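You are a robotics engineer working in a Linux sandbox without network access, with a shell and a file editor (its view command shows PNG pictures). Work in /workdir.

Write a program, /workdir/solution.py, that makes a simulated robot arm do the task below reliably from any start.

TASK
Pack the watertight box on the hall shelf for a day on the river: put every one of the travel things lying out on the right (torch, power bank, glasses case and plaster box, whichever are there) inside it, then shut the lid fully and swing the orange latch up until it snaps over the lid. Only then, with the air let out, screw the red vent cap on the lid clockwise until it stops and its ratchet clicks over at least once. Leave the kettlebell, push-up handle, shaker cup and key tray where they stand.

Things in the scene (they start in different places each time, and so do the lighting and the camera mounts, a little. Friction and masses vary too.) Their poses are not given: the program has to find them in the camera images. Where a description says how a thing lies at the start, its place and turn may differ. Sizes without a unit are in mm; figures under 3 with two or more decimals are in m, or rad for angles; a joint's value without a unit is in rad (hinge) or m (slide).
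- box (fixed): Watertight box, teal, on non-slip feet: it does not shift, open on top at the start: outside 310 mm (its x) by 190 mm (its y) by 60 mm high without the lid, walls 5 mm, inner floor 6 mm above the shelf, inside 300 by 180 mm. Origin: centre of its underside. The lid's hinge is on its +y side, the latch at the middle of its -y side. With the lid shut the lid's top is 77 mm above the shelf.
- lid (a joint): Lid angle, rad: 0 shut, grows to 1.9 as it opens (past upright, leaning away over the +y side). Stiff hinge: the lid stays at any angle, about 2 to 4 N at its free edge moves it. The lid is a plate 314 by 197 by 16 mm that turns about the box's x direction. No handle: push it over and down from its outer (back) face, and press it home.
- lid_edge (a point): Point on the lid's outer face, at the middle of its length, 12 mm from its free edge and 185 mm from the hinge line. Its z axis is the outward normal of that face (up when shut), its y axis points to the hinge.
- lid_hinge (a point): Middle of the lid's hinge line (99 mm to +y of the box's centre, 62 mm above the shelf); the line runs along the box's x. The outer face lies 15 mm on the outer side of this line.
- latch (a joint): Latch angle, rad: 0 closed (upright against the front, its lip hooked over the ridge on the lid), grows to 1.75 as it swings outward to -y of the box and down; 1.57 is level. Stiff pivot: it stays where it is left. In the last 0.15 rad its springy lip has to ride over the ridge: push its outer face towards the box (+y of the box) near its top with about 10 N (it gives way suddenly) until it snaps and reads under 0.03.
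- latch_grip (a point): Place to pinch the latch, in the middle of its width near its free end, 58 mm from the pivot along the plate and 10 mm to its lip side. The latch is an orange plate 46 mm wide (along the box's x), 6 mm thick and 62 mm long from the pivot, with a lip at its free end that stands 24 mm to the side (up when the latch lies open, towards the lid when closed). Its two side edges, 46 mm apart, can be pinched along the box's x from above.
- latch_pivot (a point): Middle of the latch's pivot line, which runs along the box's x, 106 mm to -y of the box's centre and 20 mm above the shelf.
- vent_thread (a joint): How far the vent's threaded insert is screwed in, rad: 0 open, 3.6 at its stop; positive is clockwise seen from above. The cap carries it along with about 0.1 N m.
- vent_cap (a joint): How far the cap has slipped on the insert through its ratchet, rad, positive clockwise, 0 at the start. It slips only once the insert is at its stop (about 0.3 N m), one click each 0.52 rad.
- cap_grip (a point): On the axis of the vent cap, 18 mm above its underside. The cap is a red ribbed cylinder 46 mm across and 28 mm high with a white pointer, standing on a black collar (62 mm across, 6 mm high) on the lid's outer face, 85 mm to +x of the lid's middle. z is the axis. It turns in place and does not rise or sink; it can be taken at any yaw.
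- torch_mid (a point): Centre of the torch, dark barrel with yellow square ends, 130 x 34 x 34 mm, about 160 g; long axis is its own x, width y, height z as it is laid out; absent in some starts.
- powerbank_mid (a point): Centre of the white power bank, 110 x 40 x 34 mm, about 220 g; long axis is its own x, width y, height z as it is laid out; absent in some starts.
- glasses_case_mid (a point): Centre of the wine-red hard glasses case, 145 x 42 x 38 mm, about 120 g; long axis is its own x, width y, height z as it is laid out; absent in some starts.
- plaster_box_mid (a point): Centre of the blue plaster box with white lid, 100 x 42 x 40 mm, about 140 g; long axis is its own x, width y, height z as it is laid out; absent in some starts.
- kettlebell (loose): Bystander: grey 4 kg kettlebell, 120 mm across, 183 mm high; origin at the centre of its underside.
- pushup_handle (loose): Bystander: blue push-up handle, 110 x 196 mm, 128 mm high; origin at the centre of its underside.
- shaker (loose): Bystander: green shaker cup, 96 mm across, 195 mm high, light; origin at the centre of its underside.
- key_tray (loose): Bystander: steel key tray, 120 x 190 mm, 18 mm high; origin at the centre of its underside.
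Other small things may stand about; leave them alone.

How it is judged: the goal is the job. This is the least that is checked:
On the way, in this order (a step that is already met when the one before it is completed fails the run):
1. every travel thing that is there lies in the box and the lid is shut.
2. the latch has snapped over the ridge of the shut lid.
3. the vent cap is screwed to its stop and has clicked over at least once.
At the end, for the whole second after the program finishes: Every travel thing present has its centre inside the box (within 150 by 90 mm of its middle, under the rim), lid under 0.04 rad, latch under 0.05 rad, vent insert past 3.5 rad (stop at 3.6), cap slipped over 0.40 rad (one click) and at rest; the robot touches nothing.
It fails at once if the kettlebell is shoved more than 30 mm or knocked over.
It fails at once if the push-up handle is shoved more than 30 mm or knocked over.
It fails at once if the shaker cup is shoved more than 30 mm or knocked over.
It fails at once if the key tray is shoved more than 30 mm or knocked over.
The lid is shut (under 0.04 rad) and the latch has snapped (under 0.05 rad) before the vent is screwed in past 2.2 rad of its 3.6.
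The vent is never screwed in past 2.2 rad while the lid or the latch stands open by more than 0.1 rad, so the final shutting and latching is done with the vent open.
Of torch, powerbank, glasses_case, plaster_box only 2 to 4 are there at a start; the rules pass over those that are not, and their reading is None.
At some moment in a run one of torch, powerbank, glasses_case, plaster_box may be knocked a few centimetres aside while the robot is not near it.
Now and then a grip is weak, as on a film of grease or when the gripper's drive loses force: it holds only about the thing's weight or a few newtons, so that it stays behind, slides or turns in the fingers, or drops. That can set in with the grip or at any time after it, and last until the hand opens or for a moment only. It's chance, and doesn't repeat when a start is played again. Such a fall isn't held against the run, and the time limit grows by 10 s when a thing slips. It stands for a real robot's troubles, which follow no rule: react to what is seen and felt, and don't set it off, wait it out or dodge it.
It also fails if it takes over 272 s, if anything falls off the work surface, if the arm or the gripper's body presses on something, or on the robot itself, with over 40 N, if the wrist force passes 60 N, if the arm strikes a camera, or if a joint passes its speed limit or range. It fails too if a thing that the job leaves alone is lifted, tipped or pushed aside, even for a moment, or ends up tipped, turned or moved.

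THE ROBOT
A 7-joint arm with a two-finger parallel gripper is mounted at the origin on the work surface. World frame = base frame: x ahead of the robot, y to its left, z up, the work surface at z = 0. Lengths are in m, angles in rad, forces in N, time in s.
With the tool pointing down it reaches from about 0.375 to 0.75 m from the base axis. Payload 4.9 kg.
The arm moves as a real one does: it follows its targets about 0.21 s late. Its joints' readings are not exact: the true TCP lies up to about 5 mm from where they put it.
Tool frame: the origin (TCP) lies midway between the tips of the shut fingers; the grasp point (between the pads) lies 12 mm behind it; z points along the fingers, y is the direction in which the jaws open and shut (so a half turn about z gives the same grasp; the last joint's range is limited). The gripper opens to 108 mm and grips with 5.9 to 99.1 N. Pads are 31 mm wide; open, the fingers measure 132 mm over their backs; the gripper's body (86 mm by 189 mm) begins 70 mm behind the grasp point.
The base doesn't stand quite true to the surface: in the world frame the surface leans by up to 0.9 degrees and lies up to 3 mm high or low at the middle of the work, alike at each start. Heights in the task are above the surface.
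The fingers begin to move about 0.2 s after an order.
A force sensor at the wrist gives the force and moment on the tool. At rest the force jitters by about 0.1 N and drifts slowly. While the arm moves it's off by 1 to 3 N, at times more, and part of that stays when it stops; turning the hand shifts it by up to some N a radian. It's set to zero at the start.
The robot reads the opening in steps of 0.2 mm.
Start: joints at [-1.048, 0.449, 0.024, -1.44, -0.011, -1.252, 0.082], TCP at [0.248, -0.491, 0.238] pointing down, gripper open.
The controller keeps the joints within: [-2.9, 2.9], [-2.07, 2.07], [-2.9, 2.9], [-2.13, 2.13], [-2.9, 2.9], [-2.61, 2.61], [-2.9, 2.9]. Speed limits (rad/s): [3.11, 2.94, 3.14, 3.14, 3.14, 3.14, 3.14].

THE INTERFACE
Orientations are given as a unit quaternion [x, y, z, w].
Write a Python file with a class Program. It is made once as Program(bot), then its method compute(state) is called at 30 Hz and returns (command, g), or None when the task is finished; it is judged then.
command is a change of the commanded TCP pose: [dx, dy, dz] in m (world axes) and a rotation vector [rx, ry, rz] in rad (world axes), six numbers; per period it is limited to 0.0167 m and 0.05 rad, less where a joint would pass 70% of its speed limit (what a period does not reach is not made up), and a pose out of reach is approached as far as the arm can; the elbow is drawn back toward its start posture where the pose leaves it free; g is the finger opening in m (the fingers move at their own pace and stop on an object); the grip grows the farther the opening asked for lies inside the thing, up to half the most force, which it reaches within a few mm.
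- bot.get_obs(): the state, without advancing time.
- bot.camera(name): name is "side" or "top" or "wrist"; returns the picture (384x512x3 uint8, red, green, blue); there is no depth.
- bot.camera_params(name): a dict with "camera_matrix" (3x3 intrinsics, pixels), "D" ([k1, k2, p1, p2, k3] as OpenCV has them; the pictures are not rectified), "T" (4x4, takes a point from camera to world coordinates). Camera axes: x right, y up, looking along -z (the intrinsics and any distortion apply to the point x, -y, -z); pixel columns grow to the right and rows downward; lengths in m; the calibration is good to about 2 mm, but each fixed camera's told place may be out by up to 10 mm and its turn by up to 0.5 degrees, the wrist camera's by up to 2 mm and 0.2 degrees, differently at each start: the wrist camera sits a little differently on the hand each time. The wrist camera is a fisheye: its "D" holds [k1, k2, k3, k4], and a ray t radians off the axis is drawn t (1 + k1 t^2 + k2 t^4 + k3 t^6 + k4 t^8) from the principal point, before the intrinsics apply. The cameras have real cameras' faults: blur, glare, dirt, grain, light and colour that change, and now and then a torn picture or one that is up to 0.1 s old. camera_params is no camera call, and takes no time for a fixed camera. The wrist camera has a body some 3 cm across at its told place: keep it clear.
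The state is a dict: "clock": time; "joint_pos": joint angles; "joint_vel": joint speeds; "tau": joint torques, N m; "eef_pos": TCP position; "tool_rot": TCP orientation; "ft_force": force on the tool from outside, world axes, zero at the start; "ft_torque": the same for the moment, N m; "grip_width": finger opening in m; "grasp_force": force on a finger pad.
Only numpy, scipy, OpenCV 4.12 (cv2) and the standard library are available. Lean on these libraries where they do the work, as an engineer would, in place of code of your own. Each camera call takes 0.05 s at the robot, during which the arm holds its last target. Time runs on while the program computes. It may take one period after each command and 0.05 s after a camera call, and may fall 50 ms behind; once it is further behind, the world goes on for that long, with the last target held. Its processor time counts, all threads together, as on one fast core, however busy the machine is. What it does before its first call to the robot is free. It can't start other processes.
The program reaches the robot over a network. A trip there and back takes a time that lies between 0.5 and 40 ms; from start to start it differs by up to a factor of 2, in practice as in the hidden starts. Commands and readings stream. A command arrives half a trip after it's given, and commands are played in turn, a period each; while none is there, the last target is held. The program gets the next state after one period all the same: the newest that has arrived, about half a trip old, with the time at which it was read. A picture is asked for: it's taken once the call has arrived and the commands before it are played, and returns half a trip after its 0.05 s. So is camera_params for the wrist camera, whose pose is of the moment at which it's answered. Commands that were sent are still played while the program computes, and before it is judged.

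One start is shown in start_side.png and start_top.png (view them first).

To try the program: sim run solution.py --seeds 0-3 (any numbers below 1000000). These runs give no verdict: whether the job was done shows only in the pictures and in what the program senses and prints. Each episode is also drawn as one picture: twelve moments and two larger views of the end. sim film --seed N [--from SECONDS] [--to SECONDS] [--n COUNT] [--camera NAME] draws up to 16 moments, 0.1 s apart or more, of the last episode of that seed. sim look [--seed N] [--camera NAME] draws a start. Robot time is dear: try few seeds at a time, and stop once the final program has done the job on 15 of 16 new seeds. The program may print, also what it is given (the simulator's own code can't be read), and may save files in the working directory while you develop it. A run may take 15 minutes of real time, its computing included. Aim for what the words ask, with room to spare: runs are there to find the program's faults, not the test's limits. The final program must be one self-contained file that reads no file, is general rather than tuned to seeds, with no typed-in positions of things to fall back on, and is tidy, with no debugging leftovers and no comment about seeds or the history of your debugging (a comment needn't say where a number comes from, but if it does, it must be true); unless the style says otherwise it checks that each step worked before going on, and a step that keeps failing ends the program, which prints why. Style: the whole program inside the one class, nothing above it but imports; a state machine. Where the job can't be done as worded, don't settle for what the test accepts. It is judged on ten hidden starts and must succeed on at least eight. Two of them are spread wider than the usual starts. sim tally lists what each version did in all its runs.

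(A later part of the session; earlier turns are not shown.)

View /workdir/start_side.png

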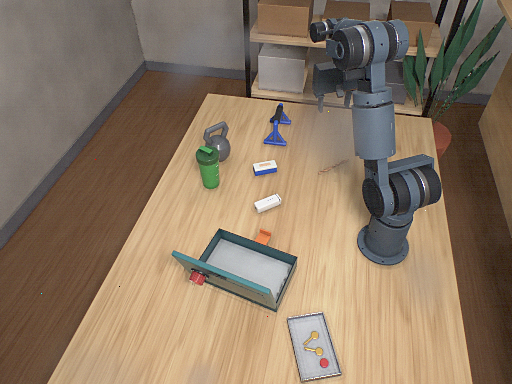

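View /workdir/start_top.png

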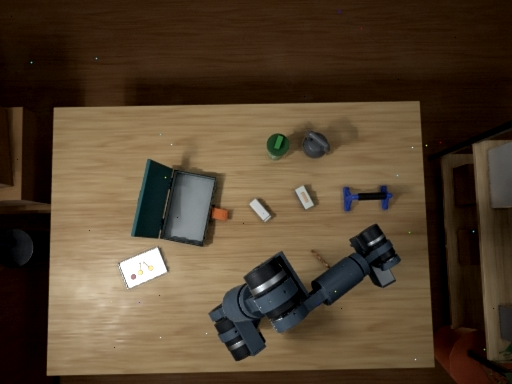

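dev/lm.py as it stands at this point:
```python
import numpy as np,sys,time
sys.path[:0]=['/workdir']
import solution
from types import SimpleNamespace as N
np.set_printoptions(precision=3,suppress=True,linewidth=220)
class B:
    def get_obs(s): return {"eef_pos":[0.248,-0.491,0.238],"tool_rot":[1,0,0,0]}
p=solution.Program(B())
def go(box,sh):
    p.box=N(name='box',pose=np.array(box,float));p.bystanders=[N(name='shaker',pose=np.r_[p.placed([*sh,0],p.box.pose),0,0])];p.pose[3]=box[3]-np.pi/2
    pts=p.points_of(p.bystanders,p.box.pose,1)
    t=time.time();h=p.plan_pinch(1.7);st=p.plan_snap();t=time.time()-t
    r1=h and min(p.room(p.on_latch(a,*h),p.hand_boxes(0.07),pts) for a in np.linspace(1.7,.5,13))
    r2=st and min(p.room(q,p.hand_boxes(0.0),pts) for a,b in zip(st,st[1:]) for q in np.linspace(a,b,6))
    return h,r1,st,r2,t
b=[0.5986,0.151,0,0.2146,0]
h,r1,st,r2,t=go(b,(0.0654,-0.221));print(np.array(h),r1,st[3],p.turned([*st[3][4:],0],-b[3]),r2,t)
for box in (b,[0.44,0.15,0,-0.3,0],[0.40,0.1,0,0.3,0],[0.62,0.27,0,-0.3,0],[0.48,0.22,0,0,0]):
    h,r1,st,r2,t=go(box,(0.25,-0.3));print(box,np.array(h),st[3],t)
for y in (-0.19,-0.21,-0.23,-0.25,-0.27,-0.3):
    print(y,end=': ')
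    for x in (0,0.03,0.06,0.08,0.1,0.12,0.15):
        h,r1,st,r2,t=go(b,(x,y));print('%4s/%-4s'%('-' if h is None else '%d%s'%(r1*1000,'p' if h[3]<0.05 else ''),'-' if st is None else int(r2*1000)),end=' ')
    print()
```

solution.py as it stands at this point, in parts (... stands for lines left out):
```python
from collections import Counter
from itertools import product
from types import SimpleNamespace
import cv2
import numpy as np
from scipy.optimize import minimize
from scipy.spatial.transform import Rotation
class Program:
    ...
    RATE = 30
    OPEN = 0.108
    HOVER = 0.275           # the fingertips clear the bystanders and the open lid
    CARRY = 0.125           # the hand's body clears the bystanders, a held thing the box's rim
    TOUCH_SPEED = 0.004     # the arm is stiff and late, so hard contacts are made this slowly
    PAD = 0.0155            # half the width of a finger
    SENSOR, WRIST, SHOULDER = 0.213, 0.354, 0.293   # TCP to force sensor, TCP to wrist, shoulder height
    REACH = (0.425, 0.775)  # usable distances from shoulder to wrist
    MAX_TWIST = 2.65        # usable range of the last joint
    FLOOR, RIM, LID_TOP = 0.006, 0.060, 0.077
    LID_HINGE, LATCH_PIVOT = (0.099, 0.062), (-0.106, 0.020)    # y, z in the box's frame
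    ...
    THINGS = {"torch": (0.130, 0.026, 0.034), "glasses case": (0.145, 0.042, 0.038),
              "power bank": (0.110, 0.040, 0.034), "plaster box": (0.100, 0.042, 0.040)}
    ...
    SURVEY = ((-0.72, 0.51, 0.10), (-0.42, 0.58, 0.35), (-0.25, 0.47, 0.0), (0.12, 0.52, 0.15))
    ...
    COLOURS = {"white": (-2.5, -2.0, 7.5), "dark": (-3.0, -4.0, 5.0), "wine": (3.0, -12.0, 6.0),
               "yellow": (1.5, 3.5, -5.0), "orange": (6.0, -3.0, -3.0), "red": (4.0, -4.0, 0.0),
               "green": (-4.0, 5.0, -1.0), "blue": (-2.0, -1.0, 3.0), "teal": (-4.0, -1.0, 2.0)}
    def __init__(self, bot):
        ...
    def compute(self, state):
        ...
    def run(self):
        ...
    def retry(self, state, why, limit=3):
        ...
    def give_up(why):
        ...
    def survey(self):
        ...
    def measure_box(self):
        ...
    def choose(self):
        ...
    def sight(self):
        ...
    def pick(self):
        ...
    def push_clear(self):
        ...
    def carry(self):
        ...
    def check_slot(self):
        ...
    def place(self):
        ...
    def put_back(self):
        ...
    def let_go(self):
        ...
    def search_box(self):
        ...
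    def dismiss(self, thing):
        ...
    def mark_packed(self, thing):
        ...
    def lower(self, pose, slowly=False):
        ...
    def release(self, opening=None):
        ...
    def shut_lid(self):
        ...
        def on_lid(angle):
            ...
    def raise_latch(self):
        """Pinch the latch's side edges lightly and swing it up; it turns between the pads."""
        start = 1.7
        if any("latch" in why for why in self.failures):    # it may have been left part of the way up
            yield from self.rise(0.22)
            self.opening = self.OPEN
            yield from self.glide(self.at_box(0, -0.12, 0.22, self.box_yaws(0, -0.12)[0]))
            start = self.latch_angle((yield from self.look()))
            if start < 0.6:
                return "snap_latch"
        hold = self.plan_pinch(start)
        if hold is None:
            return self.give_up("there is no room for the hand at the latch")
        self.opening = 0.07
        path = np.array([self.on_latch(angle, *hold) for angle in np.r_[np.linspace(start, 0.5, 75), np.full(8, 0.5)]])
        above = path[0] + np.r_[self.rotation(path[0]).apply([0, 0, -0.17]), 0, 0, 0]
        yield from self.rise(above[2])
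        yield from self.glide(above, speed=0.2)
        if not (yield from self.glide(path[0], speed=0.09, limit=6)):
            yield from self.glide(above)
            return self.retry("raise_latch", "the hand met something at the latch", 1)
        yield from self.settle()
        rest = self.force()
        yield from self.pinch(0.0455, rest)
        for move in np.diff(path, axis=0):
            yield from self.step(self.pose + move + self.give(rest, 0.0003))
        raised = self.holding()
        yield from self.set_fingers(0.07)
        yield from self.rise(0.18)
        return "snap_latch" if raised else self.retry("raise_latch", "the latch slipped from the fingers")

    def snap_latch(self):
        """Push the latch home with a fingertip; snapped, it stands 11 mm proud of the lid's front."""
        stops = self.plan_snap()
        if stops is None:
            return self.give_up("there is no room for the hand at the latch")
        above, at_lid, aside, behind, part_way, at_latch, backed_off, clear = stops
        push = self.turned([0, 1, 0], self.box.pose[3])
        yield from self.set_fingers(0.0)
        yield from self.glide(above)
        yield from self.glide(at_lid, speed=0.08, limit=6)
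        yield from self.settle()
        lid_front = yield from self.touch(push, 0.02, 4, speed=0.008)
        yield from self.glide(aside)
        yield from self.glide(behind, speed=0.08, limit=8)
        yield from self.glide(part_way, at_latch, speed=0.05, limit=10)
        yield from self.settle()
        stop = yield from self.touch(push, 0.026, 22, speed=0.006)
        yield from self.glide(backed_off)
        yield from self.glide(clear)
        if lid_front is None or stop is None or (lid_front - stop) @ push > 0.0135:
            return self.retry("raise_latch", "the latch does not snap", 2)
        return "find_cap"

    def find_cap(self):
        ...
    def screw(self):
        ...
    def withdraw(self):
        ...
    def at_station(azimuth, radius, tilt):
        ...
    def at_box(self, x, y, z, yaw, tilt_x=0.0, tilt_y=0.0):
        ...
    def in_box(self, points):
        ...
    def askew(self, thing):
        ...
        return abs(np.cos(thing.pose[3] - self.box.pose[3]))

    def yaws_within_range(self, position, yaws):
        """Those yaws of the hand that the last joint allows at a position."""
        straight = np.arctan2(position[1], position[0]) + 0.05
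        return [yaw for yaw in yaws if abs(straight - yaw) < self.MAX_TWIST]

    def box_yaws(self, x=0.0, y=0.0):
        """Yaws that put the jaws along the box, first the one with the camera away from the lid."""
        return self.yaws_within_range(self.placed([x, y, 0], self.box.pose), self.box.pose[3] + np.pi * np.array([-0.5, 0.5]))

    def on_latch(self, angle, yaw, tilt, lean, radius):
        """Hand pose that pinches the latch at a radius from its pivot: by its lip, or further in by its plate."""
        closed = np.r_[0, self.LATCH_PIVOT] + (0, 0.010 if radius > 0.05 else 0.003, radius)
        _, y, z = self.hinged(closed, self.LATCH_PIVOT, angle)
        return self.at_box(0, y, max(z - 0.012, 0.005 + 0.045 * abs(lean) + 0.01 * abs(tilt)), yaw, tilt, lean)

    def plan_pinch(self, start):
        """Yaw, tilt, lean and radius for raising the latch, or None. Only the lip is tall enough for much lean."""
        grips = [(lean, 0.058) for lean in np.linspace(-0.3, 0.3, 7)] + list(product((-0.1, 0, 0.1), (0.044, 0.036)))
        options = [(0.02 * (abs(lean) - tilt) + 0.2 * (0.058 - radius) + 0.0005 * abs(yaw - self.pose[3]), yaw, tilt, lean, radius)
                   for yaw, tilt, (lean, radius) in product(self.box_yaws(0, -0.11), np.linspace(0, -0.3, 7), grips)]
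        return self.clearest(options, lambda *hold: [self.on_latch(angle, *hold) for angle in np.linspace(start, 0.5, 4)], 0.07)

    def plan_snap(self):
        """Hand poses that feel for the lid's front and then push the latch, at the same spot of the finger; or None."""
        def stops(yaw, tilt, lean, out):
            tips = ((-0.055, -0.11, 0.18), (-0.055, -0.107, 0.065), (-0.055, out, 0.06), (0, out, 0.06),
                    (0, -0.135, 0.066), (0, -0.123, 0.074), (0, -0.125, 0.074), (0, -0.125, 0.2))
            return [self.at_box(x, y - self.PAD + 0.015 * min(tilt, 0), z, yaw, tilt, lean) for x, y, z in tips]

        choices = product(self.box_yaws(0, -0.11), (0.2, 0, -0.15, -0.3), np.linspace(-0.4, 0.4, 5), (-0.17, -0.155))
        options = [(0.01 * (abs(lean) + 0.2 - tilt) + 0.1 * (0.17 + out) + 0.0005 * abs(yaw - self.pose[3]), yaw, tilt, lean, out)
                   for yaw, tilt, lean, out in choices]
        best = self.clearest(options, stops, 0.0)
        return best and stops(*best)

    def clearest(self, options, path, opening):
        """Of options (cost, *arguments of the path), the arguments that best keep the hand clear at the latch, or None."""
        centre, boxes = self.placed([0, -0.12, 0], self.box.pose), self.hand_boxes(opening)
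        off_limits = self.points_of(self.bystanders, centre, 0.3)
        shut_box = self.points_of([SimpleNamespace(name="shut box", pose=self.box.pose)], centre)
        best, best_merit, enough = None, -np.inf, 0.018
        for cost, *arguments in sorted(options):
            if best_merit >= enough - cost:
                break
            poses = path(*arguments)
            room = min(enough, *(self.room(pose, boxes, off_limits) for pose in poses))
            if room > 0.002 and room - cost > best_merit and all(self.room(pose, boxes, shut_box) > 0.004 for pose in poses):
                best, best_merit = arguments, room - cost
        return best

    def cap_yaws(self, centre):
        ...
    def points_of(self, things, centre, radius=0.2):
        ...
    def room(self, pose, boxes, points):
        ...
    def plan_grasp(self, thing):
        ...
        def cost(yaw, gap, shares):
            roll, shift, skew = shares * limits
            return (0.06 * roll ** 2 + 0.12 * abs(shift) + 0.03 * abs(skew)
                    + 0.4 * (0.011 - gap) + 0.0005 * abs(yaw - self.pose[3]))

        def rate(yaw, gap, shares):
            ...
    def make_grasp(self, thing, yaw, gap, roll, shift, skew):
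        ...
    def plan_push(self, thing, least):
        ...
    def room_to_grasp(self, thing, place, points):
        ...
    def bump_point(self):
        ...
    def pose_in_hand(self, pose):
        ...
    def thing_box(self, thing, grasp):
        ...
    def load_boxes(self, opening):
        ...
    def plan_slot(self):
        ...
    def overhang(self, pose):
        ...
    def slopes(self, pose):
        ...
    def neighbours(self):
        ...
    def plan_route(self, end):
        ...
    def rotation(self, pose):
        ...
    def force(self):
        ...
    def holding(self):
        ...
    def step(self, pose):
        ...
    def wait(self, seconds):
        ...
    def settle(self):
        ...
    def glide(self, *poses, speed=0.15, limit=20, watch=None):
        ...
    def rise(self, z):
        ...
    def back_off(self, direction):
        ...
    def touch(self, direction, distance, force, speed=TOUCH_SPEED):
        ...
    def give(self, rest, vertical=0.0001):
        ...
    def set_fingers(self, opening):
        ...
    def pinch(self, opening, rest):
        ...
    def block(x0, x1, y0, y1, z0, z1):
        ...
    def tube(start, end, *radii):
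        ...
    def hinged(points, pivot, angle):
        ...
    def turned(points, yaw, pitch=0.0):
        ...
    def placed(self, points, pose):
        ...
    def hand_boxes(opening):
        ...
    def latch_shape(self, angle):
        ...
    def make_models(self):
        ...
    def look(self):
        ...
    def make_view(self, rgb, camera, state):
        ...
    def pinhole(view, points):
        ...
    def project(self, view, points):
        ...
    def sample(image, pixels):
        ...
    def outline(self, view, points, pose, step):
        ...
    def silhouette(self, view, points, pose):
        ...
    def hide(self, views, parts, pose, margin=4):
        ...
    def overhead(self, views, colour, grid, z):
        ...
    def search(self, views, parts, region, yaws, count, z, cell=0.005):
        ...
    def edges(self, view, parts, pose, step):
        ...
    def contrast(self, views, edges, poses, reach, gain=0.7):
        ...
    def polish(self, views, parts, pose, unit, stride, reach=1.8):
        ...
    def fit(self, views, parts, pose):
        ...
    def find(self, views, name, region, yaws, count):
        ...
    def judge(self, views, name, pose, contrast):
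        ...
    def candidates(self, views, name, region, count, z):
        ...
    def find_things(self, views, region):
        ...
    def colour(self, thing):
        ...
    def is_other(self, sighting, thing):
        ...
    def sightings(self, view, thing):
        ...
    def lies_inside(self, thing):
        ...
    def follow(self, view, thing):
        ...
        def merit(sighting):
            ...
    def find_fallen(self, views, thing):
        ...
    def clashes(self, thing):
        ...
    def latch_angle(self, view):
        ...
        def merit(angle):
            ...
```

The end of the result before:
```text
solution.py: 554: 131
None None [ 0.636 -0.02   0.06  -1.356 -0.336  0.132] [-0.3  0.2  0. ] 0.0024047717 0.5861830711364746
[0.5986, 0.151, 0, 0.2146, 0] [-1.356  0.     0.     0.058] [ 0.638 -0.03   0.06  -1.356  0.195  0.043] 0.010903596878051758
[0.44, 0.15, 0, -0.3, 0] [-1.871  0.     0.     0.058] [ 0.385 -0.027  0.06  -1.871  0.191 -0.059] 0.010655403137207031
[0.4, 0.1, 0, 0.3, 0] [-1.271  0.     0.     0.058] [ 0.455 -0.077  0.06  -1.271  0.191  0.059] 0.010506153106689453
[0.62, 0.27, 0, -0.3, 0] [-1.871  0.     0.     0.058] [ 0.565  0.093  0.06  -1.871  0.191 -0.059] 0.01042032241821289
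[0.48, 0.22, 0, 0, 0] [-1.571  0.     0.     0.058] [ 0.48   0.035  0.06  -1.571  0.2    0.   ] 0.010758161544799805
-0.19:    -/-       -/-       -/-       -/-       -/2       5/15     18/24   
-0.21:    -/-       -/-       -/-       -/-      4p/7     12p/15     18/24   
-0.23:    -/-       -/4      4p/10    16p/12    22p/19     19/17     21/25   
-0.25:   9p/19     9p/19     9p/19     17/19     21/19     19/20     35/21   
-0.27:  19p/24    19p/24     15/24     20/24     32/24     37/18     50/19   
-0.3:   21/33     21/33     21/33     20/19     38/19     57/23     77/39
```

```bash
cd /workdir && cat > dev/lm2.py <<'EOF'
exec(open('dev/lm.py').read().split("b=[0.5986")[0])
from itertools import product
p.box=N(name='box',pose=np.array([0.5986,0.151,0,0.2146,0]));p.bystanders=[N(name='shaker',pose=np.r_[0.7098,-0.0511,0,0,0])]
pts=p.points_of(p.bystanders,p.box.pose,1);sb=p.points_of([N(name='shut box',pose=p.box.pose)],p.box.pose,1);hb=p.hand_boxes(0.07)
R=[]
for yaw,tilt,lean,r in product(p.box_yaws(0,-0.11),np.linspace(0,-0.6,13),(-0.3,-0.2,-0.1,0,0.1),(0.058,0.052,0.044,0.036,0.03)):
    P=[p.on_latch(a,yaw,tilt,lean,r) for a in np.linspace(1.7,.5,4)]
    a=[min(p.room(q,hb[i:i+1],pts) for q in P) for i in range(7)];b=[min(p.room(q,hb[i:i+1],sb) for q in P) for i in range(7)]
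    R.append((min(min(a),min(b)+0.004),yaw,tilt,lean,r,np.array(a)*1000,np.array(b)*1000))
np.set_printoptions(precision=0)
for r in sorted(R,key=lambda r:-r[0])[:14]: print('%.4f %.2f tilt %.2f lean %.1f r %.3f'%r[:5],*r[5:])
print()
for r in sorted([r for r in R if r[4]>0.05],key=lambda r:-r[0])[:8]: print('%.4f %.2f tilt %.2f lean %.1f r %.3f'%r[:5],*r[5:])
EOF
python3 dev/lm2.py; sim film --seed 135 --from 103.0 --to 103.8 --n 2 --camera top; cp $(ls -t pics/part_*_135.png | head -1) m.png; ls pics | grep 135
```

```text
0.0077 -1.36 tilt 0.00 lean -0.1 r 0.030 [85. 32. 87. 27. 14.  8. 15.] [  4.   4.  18.  22.   5.  86. 105.]
0.0066 -1.36 tilt -0.10 lean 0.0 r 0.036 [81. 28. 82. 29. 22.  7.  7.] [  3.   3.  21.  21.   5.  84. 100.]
0.0063 -1.36 tilt -0.20 lean 0.0 r 0.052 [73. 13. 76. 19. 14.  6. 11.] [  4.   4.  31.  31.   2.  87. 103.]
0.0059 -1.36 tilt -0.05 lean -0.1 r 0.036 [81. 28. 85. 25. 15.  9. 17.] [  5.   5.  21.  25.   2.  86. 104.]
0.0055 -1.36 tilt -0.05 lean -0.1 r 0.030 [85. 34. 89. 31. 21. 12. 17.] [  2.   2.  15.  19.   2.  83. 102.]
0.0052 -1.36 tilt -0.15 lean 0.0 r 0.044 [77. 21. 79. 25. 19.  7.  9.] [ 6.  6. 25. 25.  1. 83. 99.]
0.0048 -1.36 tilt -0.15 lean 0.0 r 0.036 [82. 28. 84. 32. 27. 13. 10.] [ 1.  1. 17. 17.  1. 81. 97.]
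0.0044 -1.36 tilt -0.10 lean -0.1 r 0.044 [77. 20. 83. 21. 14.  9. 20.] [  7.   8.  26.  29.   0.  86. 104.]
0.0044 -1.36 tilt -0.10 lean -0.1 r 0.036 [81. 28. 87. 29. 22. 14. 20.] [  3.   3.  18.  21.   0.  83. 102.]
0.0041 -1.36 tilt -0.05 lean 0.0 r 0.030 [83. 34. 83. 31. 21.  6.  4.] [  2.   2.  19.  19.   9.  86. 102.]
0.0038 -1.36 tilt 0.00 lean -0.2 r 0.036 [81. 27. 89. 21.  8. 15. 32.] [  7.   7.  18.  30.  -0.  87. 107.]
0.0038 -1.36 tilt 0.00 lean -0.2 r 0.030 [84. 33. 92. 27. 14. 18. 32.] [  4.   4.  12.  25.  -0.  84. 105.]
0.0035 -1.36 tilt -0.10 lean 0.0 r 0.030 [85. 34. 85. 35. 28. 12.  8.] [ -0.  -0.  15.  15.   5.  83. 100.]
0.0033 -1.36 tilt -0.10 lean -0.1 r 0.030 [85. 34. 91. 35. 27. 18. 21.] [ -1.  -0.  13.  16.  -0.  81. 100.]

0.0063 -1.36 tilt -0.20 lean 0.0 r 0.052 [73. 13. 76. 19. 14.  6. 11.] [  4.   4.  31.  31.   2.  87. 103.]
0.0028 1.79 tilt -0.55 lean -0.1 r 0.058 [ 10.  71.  39.  91.   4.  92. 109.] [ 1. -1. 10. 11. -1. 38. 25.]
0.0023 -1.36 tilt -0.25 lean 0.0 r 0.058 [71.  8. 75. 17. 13.  7. 11.] [ 7.  7. 32. 32. -2. 84. 99.]
0.0020 1.79 tilt -0.55 lean 0.0 r 0.058 [  9.  71.  37.  86.   2.  89. 103.] [ 0.  0. 11. 11. -1. 38. 23.]
0.0019 -1.36 tilt -0.15 lean -0.1 r 0.058 [71.  8. 77. 10.  4.  3. 21.] [  8.   9.  38.  40.  -2.  89. 106.]
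0.0019 -1.36 tilt -0.25 lean 0.0 r 0.052 [73. 13. 78. 22. 19. 12. 12.] [ 3.  3. 27. 27. -2. 83. 99.]
0.0017 -1.36 tilt -0.20 lean 0.0 r 0.058 [71.  8. 73. 13.  8.  2. 11.] [  8.   8.  36.  36.   1.  89. 104.]
0.0015 1.79 tilt -0.55 lean -0.2 r 0.058 [ 11.  71.  40.  96.   4.  98. 116.] [ 2. -2. 13.  9. -1. 36. 26.]
picture: /workdir/pics/part_11_135.png
film_76_135.png
film_77_135.png
part_10_135.png
part_11_135.png
part_9_135.png
```

```bash
cd /workdir && python3 - <<'EOF'
s=open('solution.py').read()
def rep(a,b):
    global s
    assert s.count(a)==1,(s.count(a),a)
    s=s.replace(a,b)
rep('''        _, y, z = self.hinged(closed, self.LATCH_PIVOT, angle)
''','''        _, y, z = self.hinged(closed, self.LATCH_PIVOT, angle)
        tilt *= np.interp(angle, (0.5, 1.3), (0, 1))        # upright again by the time the fingers near the lid
''')
i=s.index('        grips = [(lean, 0.058)');j=s.index('        return self.clearest(options, lambda')
s=s[:i]+'''        grips = [*product(np.linspace(-0.3, 0.3, 7), (0.058,)), *product(np.linspace(-0.1, 0.1, 5), (0.052, 0.043, 0.034))]
        options = [(0.02 * (abs(lean) - tilt) + 0.2 * (0.058 - radius) + self.turn_cost(yaw), yaw, tilt, lean, radius)
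                   for yaw, tilt, (lean, radius) in product(self.box_yaws(0, -0.11), np.linspace(0, -0.25, 11), grips)]
'''+s[j:]
rep('(0.2, 0, -0.15, -0.3), np.linspace(-0.4, 0.4, 5), (-0.17, -0.155))','(0.2, 0, -0.2, -0.35, -0.45), np.linspace(-0.4, 0.4, 9), (-0.17, -0.152))')
rep('0.1 * (0.17 + out) + 0.0005 * abs(yaw - self.pose[3]), yaw','0.1 * (0.17 + out) + self.turn_cost(yaw), yaw')
rep('''            return (0.06 * roll ** 2 + 0.12 * abs(shift) + 0.03 * abs(skew)
                    + 0.4 * (0.011 - gap) + 0.0005 * abs(yaw - self.pose[3]))
''','''            return 0.06 * roll ** 2 + 0.12 * abs(shift) + 0.03 * abs(skew) + 0.4 * (0.011 - gap) + self.turn_cost(yaw)
''')
rep('''    def box_yaws(self''','''    def turn_cost(self, yaw):
        """The room, in m, that a plan may give up to save turning the hand to a yaw."""
        return 0.0005 * abs(yaw - self.pose[3])

    def box_yaws(self''')
rep('self.room(pose, boxes, shut_box) > 0.004','self.room(pose, boxes, shut_box) > 0.002')
rep('''            room = min(enough, *(self.room(pose, boxes, off_limits) for pose in poses))
            if room > 0.002 and room - cost > best_merit and all(self.room(pose, boxes, shut_box) > 0.002 for pose in poses):
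                best, best_merit = arguments, room - cost
''','''            room = min(enough, *(self.room(pose, boxes, off_limits) for pose in poses))
            merit = 2 * room - enough - cost
            if room > 0.002 and merit > best_merit and all(self.room(pose, boxes, shut_box) > 0.002 for pose in poses):
                best, best_merit = arguments, merit
''')
open('solution.py','w').write(s)
EOF
awk 'length>130{print FILENAME": "FNR": "length}' solution.py; python3 dev/lm.py
```

```text
[-1.356 -0.1   -0.05   0.034] 0.011080781 [ 0.636 -0.019  0.06  -1.356 -0.397 -0.291] [-0.45 -0.2   0.  ] 0.017100105 1.3272483348846436
[0.5986, 0.151, 0, 0.2146, 0] [-1.356  0.     0.     0.058] [ 0.638 -0.03   0.06  -1.356  0.195  0.043] 0.010152101516723633
[0.44, 0.15, 0, -0.3, 0] [-1.871  0.     0.     0.058] [ 0.385 -0.027  0.06  -1.871  0.191 -0.059] 0.010000467300415039
[0.4, 0.1, 0, 0.3, 0] [-1.271  0.     0.     0.058] [ 0.455 -0.077  0.06  -1.271  0.191  0.059] 0.010507822036743164
[0.62, 0.27, 0, -0.3, 0] [-1.871  0.     0.     0.058] [ 0.565  0.093  0.06  -1.871  0.191 -0.059] 0.01037287712097168
[0.48, 0.22, 0, 0, 0] [-1.571  0.     0.     0.058] [ 0.48   0.035  0.06  -1.571  0.2    0.   ] 0.01034855842590332
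-0.19:    -/-       -/-       -/-       -/-       -/6       5/16     18/24   
-0.21:    -/-       -/-       -/5     10p/7     15p/12    18p/15     18/24   
-0.23:    -/3       -/6     12p/22     18/23     19/19     19/19     21/25   
-0.25:  16p/23    16p/25     14/18     19/18     17/18     19/20     35/21   
-0.27:   17/27     17/27     17/28     20/31     32/31     37/18     50/19   
-0.3:   21/33     21/33     21/33     20/19     38/19     57/23     77/39
```

```bash
cd /workdir && python3 - <<'EOF'
s=open('solution.py').read()
def rep(a,b):
    global s
    assert s.count(a)==1,(s.count(a),a)
    s=s.replace(a,b)
rep('(0, -0.123, 0.074), (0, -0.125, 0.074)','(0, -0.123, 0.074), (0, -0.109, 0.074), (0, -0.125, 0.074)')
rep('part_way, at_latch, backed_off, clear = stops','part_way, at_latch, home, backed_off, clear = stops')
rep('self.touch(push, 0.026, 22, speed=0.006)','self.touch(push, (home - at_latch)[:3] @ push + 0.012, 22, speed=0.006)')
open('solution.py','w').write(s)
EOF
cat solution.py dev/wrap.py | sed 's/^        if lid_front is None or stop is None/        print("proud",None if lid_front is None or stop is None else (lid_front-stop)@push, at_latch)\n&/; s/^        if hold is None:/        print("hold",hold)\n&/' > dev/run.py && sim run dev/run.py --seeds 135 && mv data/last.pkl data/r135.pkl; sim tally | tail -2
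```

```text
seed 135: ran (164.76 s, 7.26 s of it while the program computed)
  peaks (forces smoothed over 0.04 s; joint_speed as a share of its limit): {'wrist_N': 26.38, 'joint_speed': 0.49}
  printed:
    0.0 survey 
    7.2 measure_box [('box', [0.5973, 0.1496, 0.0, 0.2176, 0.0], 0.54), ('shaker', [0.7098, -0.0511, 0.0, 0.0265, 0.0], 0.46), ('handle', [0.5187, -0.5549, 0.0, 0.2191, 0.0], 0.75), ('kettlebell', [0.7386, -0.3356, 0.0, 2.7717, 0.0], 0.6), ('power bank', [0.6135, -0.297, 0.0, 1.6653, 0.0], 0.83), ('glasses case', [0.4403, -0.0893, 0.0, 1.5466, 0.0], 0.77), ('torch', [0.5876, -0.1708, 0.0, 5.0752, 0.0], 0.69)]
    12.0 sight [('box', [0.5986, 0.151, 0.0, 0.2138, 0.0], 0.54)]
    14.4 pick [('glasses case', [0.4433, -0.0887, 0.0, 1.5569, 0.0], 0.75)]
    20.8 carry 
    22.7 place 
    The glasses case is in the box.
    27.0 choose 
    27.9 sight 
    33.0 pick [('torch', [0.5885, -0.1741, 0.0025, 5.0739, 0.0], 0.64)]
    40.4 carry 
    45.6 place 
    The torch is in the box.
    50.8 choose 
    51.8 sight 
    Trying again: the power bank has moved.
    56.1 pick [('power bank', [0.562, -0.3443, 0.0039, 1.6642, 0.0], 0.63)]
    63.6 carry 
    66.7 check_slot 
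    69.9 place 
    The power bank is in the box.
    76.2 survey 
    84.9 shut_lid [('box', [0.5986, 0.151, 0.0016, 0.2138, 0.0], 0.54), ('shaker', [0.7098, -0.0511, 0.0, 0.0265, 0.0], 0.46), ('handle', [0.5174, -0.5532, 0.0, 0.1993, 0.0], 0.75), ('kettlebell', [0.7386, -0.3356, 0.0, 2.7717, 0.0], 0.6)]
    hold [np.float64(-1.3569648238057042), np.float64(-0.1), np.float64(-0.05), 0.034]
    101.5 raise_latch 
    112.6 snap_latch 
    proud None [ 0.6295  0.0091  0.0779 -1.357  -0.3973 -0.2909]
    Trying again: the latch does not snap.
    126.7 raise_latch 
    128.5 snap_latch 
    proud 0.009685064245919533 [ 0.6295  0.0091  0.0779 -1.357  -0.3973 -0.2909]
    143.0 find_cap 
    149.3 screw 
    161.7 withdraw 
    The box is packed, shut and latched, and the vent is screwed in.
    163.4 end 
seed 135 drawn, picture: /workdir/pics/film_78_135.png
1 run
version 22, dev/run.py: 1 runs, on seeds 135; peak wrist force 26 N, highest fall 0 mm, largest shift of a thing to be left alone 0 mm
The program as it stands hasn't run.
```

```bash
cd /workdir && python3 - <<'EOF'
import pickle,numpy as np,sys
sys.path.insert(0,'.');import solution
np.set_printoptions(precision=4,suppress=True,linewidth=220)
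sh,log=pickle.load(open('/workdir/data/r135.pkl','rb'))
b=np.array([0.5986,0.151,0.0016]);T=solution.Program.turned
for a,c,k in((104,112,12),(114,127,6),(130,141,9)):
  for s,p,o,n in [l for l in log if a<l[0]['clock']<c][::k]: print(round(s['clock'],1),T(p[:3]-b,-0.2138),T(s['eef_pos']-b,-0.2138),T(s['ft_force'],-0.2138).round(1),round(s['grip_width'],4),round(s['grasp_force'],1))
  print()
EOF
sim film --seed 135 --from 104 --to 126 --n 12 --camera wrist; cp $(ls -t pics/part_*_135.png | head -1) m.png
```

View /workdir/m.png

```text
104.0 [-0.008  -0.1239  0.1714] [-0.0096 -0.1203  0.1787] [0.3 0.1 0.1] 0.07 0.0
104.4 [-0.0061 -0.1278  0.1331] [-0.0071 -0.1249  0.1583] [1.  0.8 0.2] 0.07 0.0
104.8 [-0.0034 -0.1332  0.0788] [-0.0048 -0.13    0.1116] [-0.5  0.3 -0.1] 0.07 0.0
105.2 [-0.001  -0.138   0.0313] [-0.0023 -0.1355  0.0582] [-1.   0.7 -0.2] 0.07 0.0
105.6 [ 0.     -0.1401  0.0106] [-0.0005 -0.1393  0.0205] [-0.7  0.3 -0. ] 0.07 0.0
106.0 [ 0.     -0.1401  0.0105] [ 0.0002 -0.1402  0.0114] [ 0.1  0.8 -0.6] 0.07 0.0
106.4 [ 0.     -0.1401  0.0105] [ 0.0001 -0.1403  0.0108] [ 0.2  0.3 -0.5] 0.0569 0.0
106.8 [ 0.     -0.1401  0.0105] [ 0.     -0.1404  0.0107] [-0.   0.6 -0.4] 0.0564 0.0
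107.2 [ 0.     -0.1401  0.0105] [-0.     -0.1405  0.0107] [ 0.2  0.6 -0.1] 0.0537 0.0
107.6 [ 0.     -0.1401  0.0105] [-0.0003 -0.1405  0.0105] [-3.   1.   0.8] 0.0504 1.4
108.0 [-0.0006 -0.14    0.0105] [-0.002  -0.1406  0.0101] [-7.2  1.3  1.5] 0.0471 3.4
108.4 [-0.0013 -0.1398  0.0106] [-0.0025 -0.1406  0.0098] [-5.1  0.8  4.5] 0.046 17.5
108.8 [-0.0018 -0.1395  0.0155] [-0.0025 -0.1404  0.0109] [-4.1 -1.7 -9.1] 0.046 17.2
109.2 [-0.0021 -0.1378  0.0209] [-0.0026 -0.1387  0.0173] [ -4.6   1.7 -11.5] 0.046 17.7
109.6 [-0.0026 -0.1348  0.0258] [-0.0027 -0.1362  0.0227] [ -4.7   0.9 -12.4] 0.046 18.1
110.0 [-0.003  -0.1308  0.0295] [-0.0029 -0.1332  0.0271] [ -3.3   1.6 -18.6] 0.046 19.4
110.4 [-0.0031 -0.126   0.0317] [-0.0031 -0.1301  0.0306] [ -1.2  -3.7 -22.4] 0.046 20.9
110.8 [-0.0034 -0.1213  0.0329] [-0.0032 -0.1272  0.0328] [ -1.   -9.3 -20.1] 0.046 22.1
111.2 [-0.0036 -0.1216  0.0317] [-0.0032 -0.1258  0.0337] [ -1.8 -11.5 -15.1] 0.046 22.7
111.6 [-0.0036 -0.1216  0.0317] [-0.0011 -0.1221  0.0343] [-0.2  0.8 -0.6] 0.0677 0.0

114.0 [-0.0036 -0.1216  0.1784] [-0.0036 -0.1218  0.1786] [-0.2  0.6 -0.4] 0.0005 0.0
114.2 [-0.0052 -0.122   0.1785] [-0.0036 -0.1218  0.1786] [ 0.2  0.1 -0.5] 0.0005 0.0
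114.4 [-0.0249 -0.126   0.18  ] [-0.0053 -0.1238  0.178 ] [ 0.2 -0.1 -0.2] 0.0005 0.0
114.6 [-0.049  -0.131   0.1818] [-0.0221 -0.1291  0.1782] [ 1.1  0.2 -0.6] 0.0005 0.0
114.8 [-0.055  -0.1322  0.1817] [-0.0447 -0.1313  0.1805] [-0.1  1.2 -0.5] 0.0005 0.0
115.0 [-0.055  -0.132   0.1731] [-0.053 -0.13   0.182] [-0.6  0.8 -0.4] 0.0005 0.0
115.2 [-0.055  -0.1316  0.1558] [-0.0542 -0.1322  0.1749] [-0.2  0.5 -0.8] 0.0005 0.0
115.4 [-0.055  -0.131   0.1329] [-0.0547 -0.1326  0.1588] [-0.1  0.5  0.2] 0.0005 0.0
115.6 [-0.055  -0.1303  0.1086] [-0.0548 -0.1316  0.1371] [ 0.3  0.2 -0.7] 0.0005 0.0
115.8 [-0.055  -0.1298  0.0871] [-0.0548 -0.1307  0.1134] [ 0.6  0.2 -0. ] 0.0005 0.0
116.0 [-0.055  -0.1294  0.0725] [-0.0549 -0.1301  0.0917] [ 0.5  0.2 -0.7] 0.0005 0.0
116.2 [-0.055  -0.1292  0.0673] [-0.055  -0.1297  0.0761] [-0.3  0.5 -0.4] 0.0005 0.0
116.4 [-0.055  -0.1292  0.0673] [-0.0549 -0.1296  0.0693] [-0.3  0.2 -0.5] 0.0005 0.0
116.6 [-0.055  -0.1292  0.0673] [-0.0551 -0.1295  0.068 ] [-0.2 -0.  -0.4] 0.0005 0.0
116.8 [-0.055  -0.1292  0.0673] [-0.0554 -0.1295  0.0675] [-0.4 -0.  -0.2] 0.0005 0.0
117.0 [-0.055  -0.1292  0.0673] [-0.0551 -0.1295  0.0674] [ 0.1  0.4 -0.6] 0.0005 0.0
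117.2 [-0.055  -0.129   0.0673] [-0.055  -0.1294  0.0674] [-0.4  0.4 -0.3] 0.0005 0.0
117.4 [-0.055  -0.1274  0.0673] [-0.055  -0.1292  0.0674] [-0.1  0.4  0. ] 0.0005 0.0
117.6 [-0.055  -0.1258  0.0673] [-0.0547 -0.1277  0.0674] [-0.3  0.7 -0.6] 0.0005 0.0
117.8 [-0.055  -0.1242  0.0673] [-0.0548 -0.1262  0.0674] [-0.2  0.1 -0.4] 0.0005 0.0
118.0 [-0.055  -0.1226  0.0673] [-0.0549 -0.1246  0.0674] [-0.   0.2 -0.5] 0.0005 0.0
118.2 [-0.055  -0.121   0.0673] [-0.055  -0.1231  0.0674] [ 0.1  0.1 -0.2] 0.0005 0.0
118.4 [-0.055  -0.1194  0.0673] [-0.055  -0.1215  0.0674] [-0.   0.5 -0.6] 0.0005 0.0
118.6 [-0.055  -0.1178  0.0673] [-0.055  -0.1199  0.0674] [-0.3  0.3 -0.2] 0.0005 0.0
118.8 [-0.055  -0.1162  0.0673] [-0.055  -0.1183  0.0674] [-0.   0.  -0.8] 0.0005 0.0
119.0 [-0.0551 -0.1188  0.0675] [-0.0552 -0.1176  0.0676] [ 2.  -6.1 -2.1] 0.0005 2.3
119.2 [-0.0551 -0.1197  0.0674] [-0.0551 -0.1179  0.0676] [ 0.2 -1.2 -0.3] 0.0005 0.6
119.4 [-0.055  -0.1537  0.0642] [-0.0542 -0.1203  0.0675] [ 0.3  1.9 -0.5] 0.0005 0.0
119.6 [-0.0547 -0.1742  0.0623] [-0.0545 -0.1473  0.065 ] [ 0.3  0.4 -0.3] 0.0005 0.0
119.8 [-0.0412 -0.1742  0.0623] [-0.0554 -0.1713  0.0628] [-0.4  0.2 -0.8] 0.0005 0.0
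120.0 [-0.0174 -0.1742  0.0623] [-0.0425 -0.1734  0.0628] [-0.5  0.3  0.4] 0.0005 0.0
120.2 [-0.0012 -0.1742  0.0623] [-0.0214 -0.1736  0.0623] [ 0.  -0.4 -1.1] 0.0005 0.0
120.4 [ 0.     -0.1713  0.0633] [-0.0053 -0.1741  0.062 ] [0.8 0.9 0. ] 0.0005 0.0
120.6 [ 0.     -0.1589  0.0677] [-0.0015 -0.1724  0.0632] [ 0.1 -0.4 -0.7] 0.0005 0.0
120.8 [-0.0012 -0.164   0.067 ] [-0.0011 -0.1631  0.0674] [-2.3 -5.3  7.6] 0.0005 4.4
121.0 [-0.0012 -0.164   0.067 ] [-0.0001 -0.1586  0.07  ] [-1.1  0.2  0.4] 0.0005 0.3
121.2 [-0.0012 -0.164   0.067 ] [-0.0007 -0.1622  0.0676] [-0.3  0.1 -0.7] 0.0005 0.0
121.4 [-0.0012 -0.1636  0.067 ] [-0.001  -0.1636  0.0672] [-0.1  0.5 -0.7] 0.0005 0.0
121.6 [-0.0012 -0.1624  0.067 ] [-0.0013 -0.1641  0.0672] [-0.1  0.4 -0.4] 0.0005 0.0
121.8 [-0.0012 -0.1612  0.067 ] [-0.0013 -0.1631  0.067 ] [-0.   0.4 -0.4] 0.0005 0.0
122.0 [-0.0012 -0.16    0.067 ] [-0.0016 -0.1617  0.0669] [-0.2  0.9 -0.5] 0.0005 0.0
122.2 [-0.0012 -0.1588  0.067 ] [-0.0014 -0.1605  0.0671] [ 0.1  0.2 -0.7] 0.0005 0.0
122.4 [-0.0012 -0.1576  0.067 ] [-0.0014 -0.1595  0.0672] [-0.2 -0.9 -0.2] 0.0005 0.6
122.6 [-0.0012 -0.1564  0.067 ] [-0.0013 -0.1585  0.0674] [-0.6 -1.9  1.8] 0.0005 1.5
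122.8 [-0.0012 -0.1552  0.067 ] [-0.0013 -0.1576  0.0676] [-1.  -3.   5.1] 0.0005 2.8
123.0 [-0.0012 -0.154   0.067 ] [-0.0013 -0.1567  0.0679] [-0.9 -4.1  6.6] 0.0005 3.6
123.2 [-0.0012 -0.1528  0.067 ] [-0.0013 -0.1559  0.0682] [-1.3 -4.6  8.7] 0.0005 4.2
123.4 [-0.0012 -0.1516  0.067 ] [-0.0013 -0.155   0.0685] [-1.9 -5.1 10.3] 0.0005 4.9
123.6 [-0.0012 -0.1504  0.067 ] [-0.0013 -0.1542  0.0688] [-1.9 -5.8 11.9] 0.0005 5.5
123.8 [-0.0012 -0.1492  0.067 ] [-0.0013 -0.1533  0.069 ] [-2.6 -6.  13.8] 0.0005 6.1
124.0 [-0.0012 -0.148   0.067 ] [-0.0013 -0.1524  0.0693] [-2.7 -6.5 15.7] 0.0005 6.7
124.2 [-0.0012 -0.1468  0.067 ] [-0.0013 -0.1515  0.0696] [-2.7 -6.8 17.5] 0.0005 7.3
124.4 [-0.0012 -0.1456  0.067 ] [-0.0013 -0.1505  0.0698] [-2.9 -7.3 19.2] 0.0005 7.8
124.6 [-0.0012 -0.1444  0.067 ] [-0.0013 -0.1496  0.0701] [-3.6 -7.1 21.2] 0.0005 8.3
124.8 [-0.0012 -0.1432  0.067 ] [-0.0012 -0.1486  0.0703] [-3.6 -7.6 22.8] 0.0005 8.8
125.0 [-0.0012 -0.142   0.067 ] [-0.0012 -0.1476  0.0705] [-4.4 -7.5 24.5] 0.0005 9.2
125.2 [-0.0012 -0.1408  0.067 ] [-0.001  -0.1449  0.0694] [-1.1 -2.4  7.4] 0.0005 2.9
125.4 [-0.0012 -0.1396  0.067 ] [-0.0009 -0.1427  0.0683] [-0.  -6.   8.1] 0.0005 4.8
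125.6 [-0.0012 -0.1384  0.067 ] [-0.0011 -0.1423  0.0685] [ 1.9 -9.7  7.3] 0.0005 6.4
125.8 [ 0.     -0.1472  0.0763] [-0.0013 -0.1421  0.0687] [  3.9 -13.2   3.8] 0.0005 7.0
126.0 [ 0.     -0.1472  0.0921] [-0.0008 -0.1436  0.0725] [ 0.2  0.2 -0.7] 0.0005 0.0
126.2 [ 0.     -0.1472  0.1317] [-0.0005 -0.1469  0.0895] [ 0.2  0.  -0.9] 0.0005 0.0
126.4 [ 0.     -0.1472  0.175 ] [ 0.0004 -0.1471  0.1248] [ 0.4 -0.2 -0.5] 0.0005 0.0
126.6 [ 0.     -0.1472  0.2004] [ 0.0011 -0.147   0.1665] [-0.3 -0.1 -0.3] 0.0005 0.0
126.8 [ 0.     -0.1472  0.2184] [ 0.001  -0.1471  0.1948] [-0.4  0.2  0.4] 0.0005 0.0

130.0 [ 0.     -0.12    0.2223] [-0.     -0.1202  0.2224] [-0.1  0.4  0. ] 0.0439 0.0
130.3 [ 0.     -0.12    0.2223] [ 0.     -0.1202  0.2224] [ 0.1  0.5 -0.1] 0.0046 0.0
130.6 [-0.0058 -0.1213  0.218 ] [ 0.     -0.1202  0.2223] [-0.1  0.3 -0.3] 0.0005 0.0
130.9 [-0.0425 -0.1295  0.1913] [-0.0134 -0.1264  0.2099] [ 1.  -0.3  0. ] 0.0005 0.0
131.2 [-0.055  -0.1322  0.1809] [-0.0471 -0.1315  0.188 ] [-1.7 -0.4 -0.6] 0.0005 0.0
131.5 [-0.055  -0.1317  0.1624] [-0.0539 -0.1315  0.1788] [-0.5  0.4 -0.3] 0.0005 0.0
131.8 [-0.055  -0.1309  0.1289] [-0.0547 -0.1324  0.1556] [-0.1  0.8 -0.4] 0.0005 0.0
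132.1 [-0.055  -0.1299  0.0937] [-0.0548 -0.131   0.1213] [-0.   0.1 -0.4] 0.0005 0.0
132.4 [-0.055  -0.1293  0.0709] [-0.055  -0.13    0.0886] [-0.4  0.7 -1.2] 0.0005 0.0
132.7 [-0.055  -0.1292  0.0673] [-0.0549 -0.1297  0.0706] [-0.  -0.1 -0.9] 0.0005 0.0
133.0 [-0.055  -0.1292  0.0673] [-0.0552 -0.1295  0.0678] [-0.1  0.3 -0.7] 0.0005 0.0
133.3 [-0.055  -0.1292  0.0673] [-0.0551 -0.1295  0.0674] [-0.1  0.6 -0.5] 0.0005 0.0
133.6 [-0.055  -0.1287  0.0673] [-0.055  -0.1294  0.0674] [-0.1  0.8 -0.8] 0.0005 0.0
133.9 [-0.055  -0.1263  0.0673] [-0.0548 -0.1282  0.0674] [-0.2  0.6 -0.4] 0.0005 0.0
134.2 [-0.055  -0.1239  0.0673] [-0.0549 -0.1259  0.0674] [-0.   0.3 -0.6] 0.0005 0.0
134.5 [-0.055  -0.1215  0.0673] [-0.055  -0.1236  0.0674] [ 0.   0.4 -0.1] 0.0005 0.0
134.8 [-0.055  -0.1191  0.0673] [-0.055  -0.1212  0.0674] [ 0.  -0.  -0.6] 0.0005 0.0
135.1 [-0.055  -0.1167  0.0673] [-0.055  -0.1188  0.0674] [-0.1  0.6 -0.6] 0.0005 0.0
135.4 [-0.0552 -0.1187  0.0676] [-0.0553 -0.1176  0.0677] [ 2.3 -6.7 -2.7] 0.0005 2.7
135.7 [-0.0551 -0.1326  0.0662] [-0.0551 -0.118   0.0677] [-0.4  0.1 -0.6] 0.0005 0.2
136.0 [-0.0547 -0.1742  0.0623] [-0.0545 -0.1472  0.065 ] [-0.3 -0.9 -1.4] 0.0005 0.0
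136.3 [-0.0295 -0.1742  0.0623] [-0.0507 -0.1737  0.063 ] [-1.   0.6  0.5] 0.0005 0.0
136.6 [-0.0012 -0.1742  0.0623] [-0.0214 -0.1736  0.0624] [-0.1  1.1 -0.4] 0.0005 0.0
136.9 [ 0.     -0.1659  0.0652] [-0.0025 -0.174   0.0623] [ 0.7  0.3 -0.1] 0.0005 0.0
137.2 [ 0.     -0.1478  0.0745] [-0.0006 -0.1616  0.0667] [-0.1  0.5 -0.7] 0.0005 0.0
137.5 [ 0.     -0.1452  0.0763] [ 0.0003 -0.1472  0.0752] [ 0.1  0.4 -0.2] 0.0005 0.0
137.8 [ 0.     -0.1442  0.0763] [-0.0001 -0.1458  0.0761] [-0.5  0.2 -0.7] 0.0005 0.0
138.1 [ 0.     -0.1424  0.0763] [-0.     -0.144   0.0763] [ 0.   0.2 -0.4] 0.0005 0.0
138.4 [ 0.     -0.1406  0.0763] [ 0.0001 -0.142   0.0764] [ 0.1  0.4 -0.1] 0.0005 0.0
138.7 [ 0.     -0.1388  0.0763] [ 0.0001 -0.1403  0.0765] [-0.3  0.2 -0.4] 0.0005 0.0
139.0 [ 0.     -0.137   0.0763] [ 0.     -0.1389  0.0767] [ 0.8 -1.5 -1.1] 0.0005 0.8
139.3 [ 0.     -0.1352  0.0763] [-0.0001 -0.138   0.077 ] [ 1.3 -6.   0.7] 0.0005 3.1
139.6 [ 0.     -0.1334  0.0763] [-0.0002 -0.1371  0.0775] [ 1.6 -9.3  2.8] 0.0005 5.0
139.9 [ 0.     -0.1316  0.0763] [-0.0002 -0.1359  0.0779] [  1.4 -10.    6.4] 0.0005 6.1
140.2 [ 0.     -0.1298  0.0763] [-0.0002 -0.1343  0.0781] [ 0.4 -7.4  8.5] 0.0005 5.5
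140.5 [ 0.     -0.128   0.0763] [ 0.0002 -0.1299  0.077 ] [-0.7 -2.8  3.9] 0.0005 2.4
140.8 [ 0.     -0.1262  0.0763] [-0.0002 -0.1291  0.0769] [ 1.7 -8.3  4.4] 0.0005 4.8

picture: /workdir/pics/part_12_135.png
```

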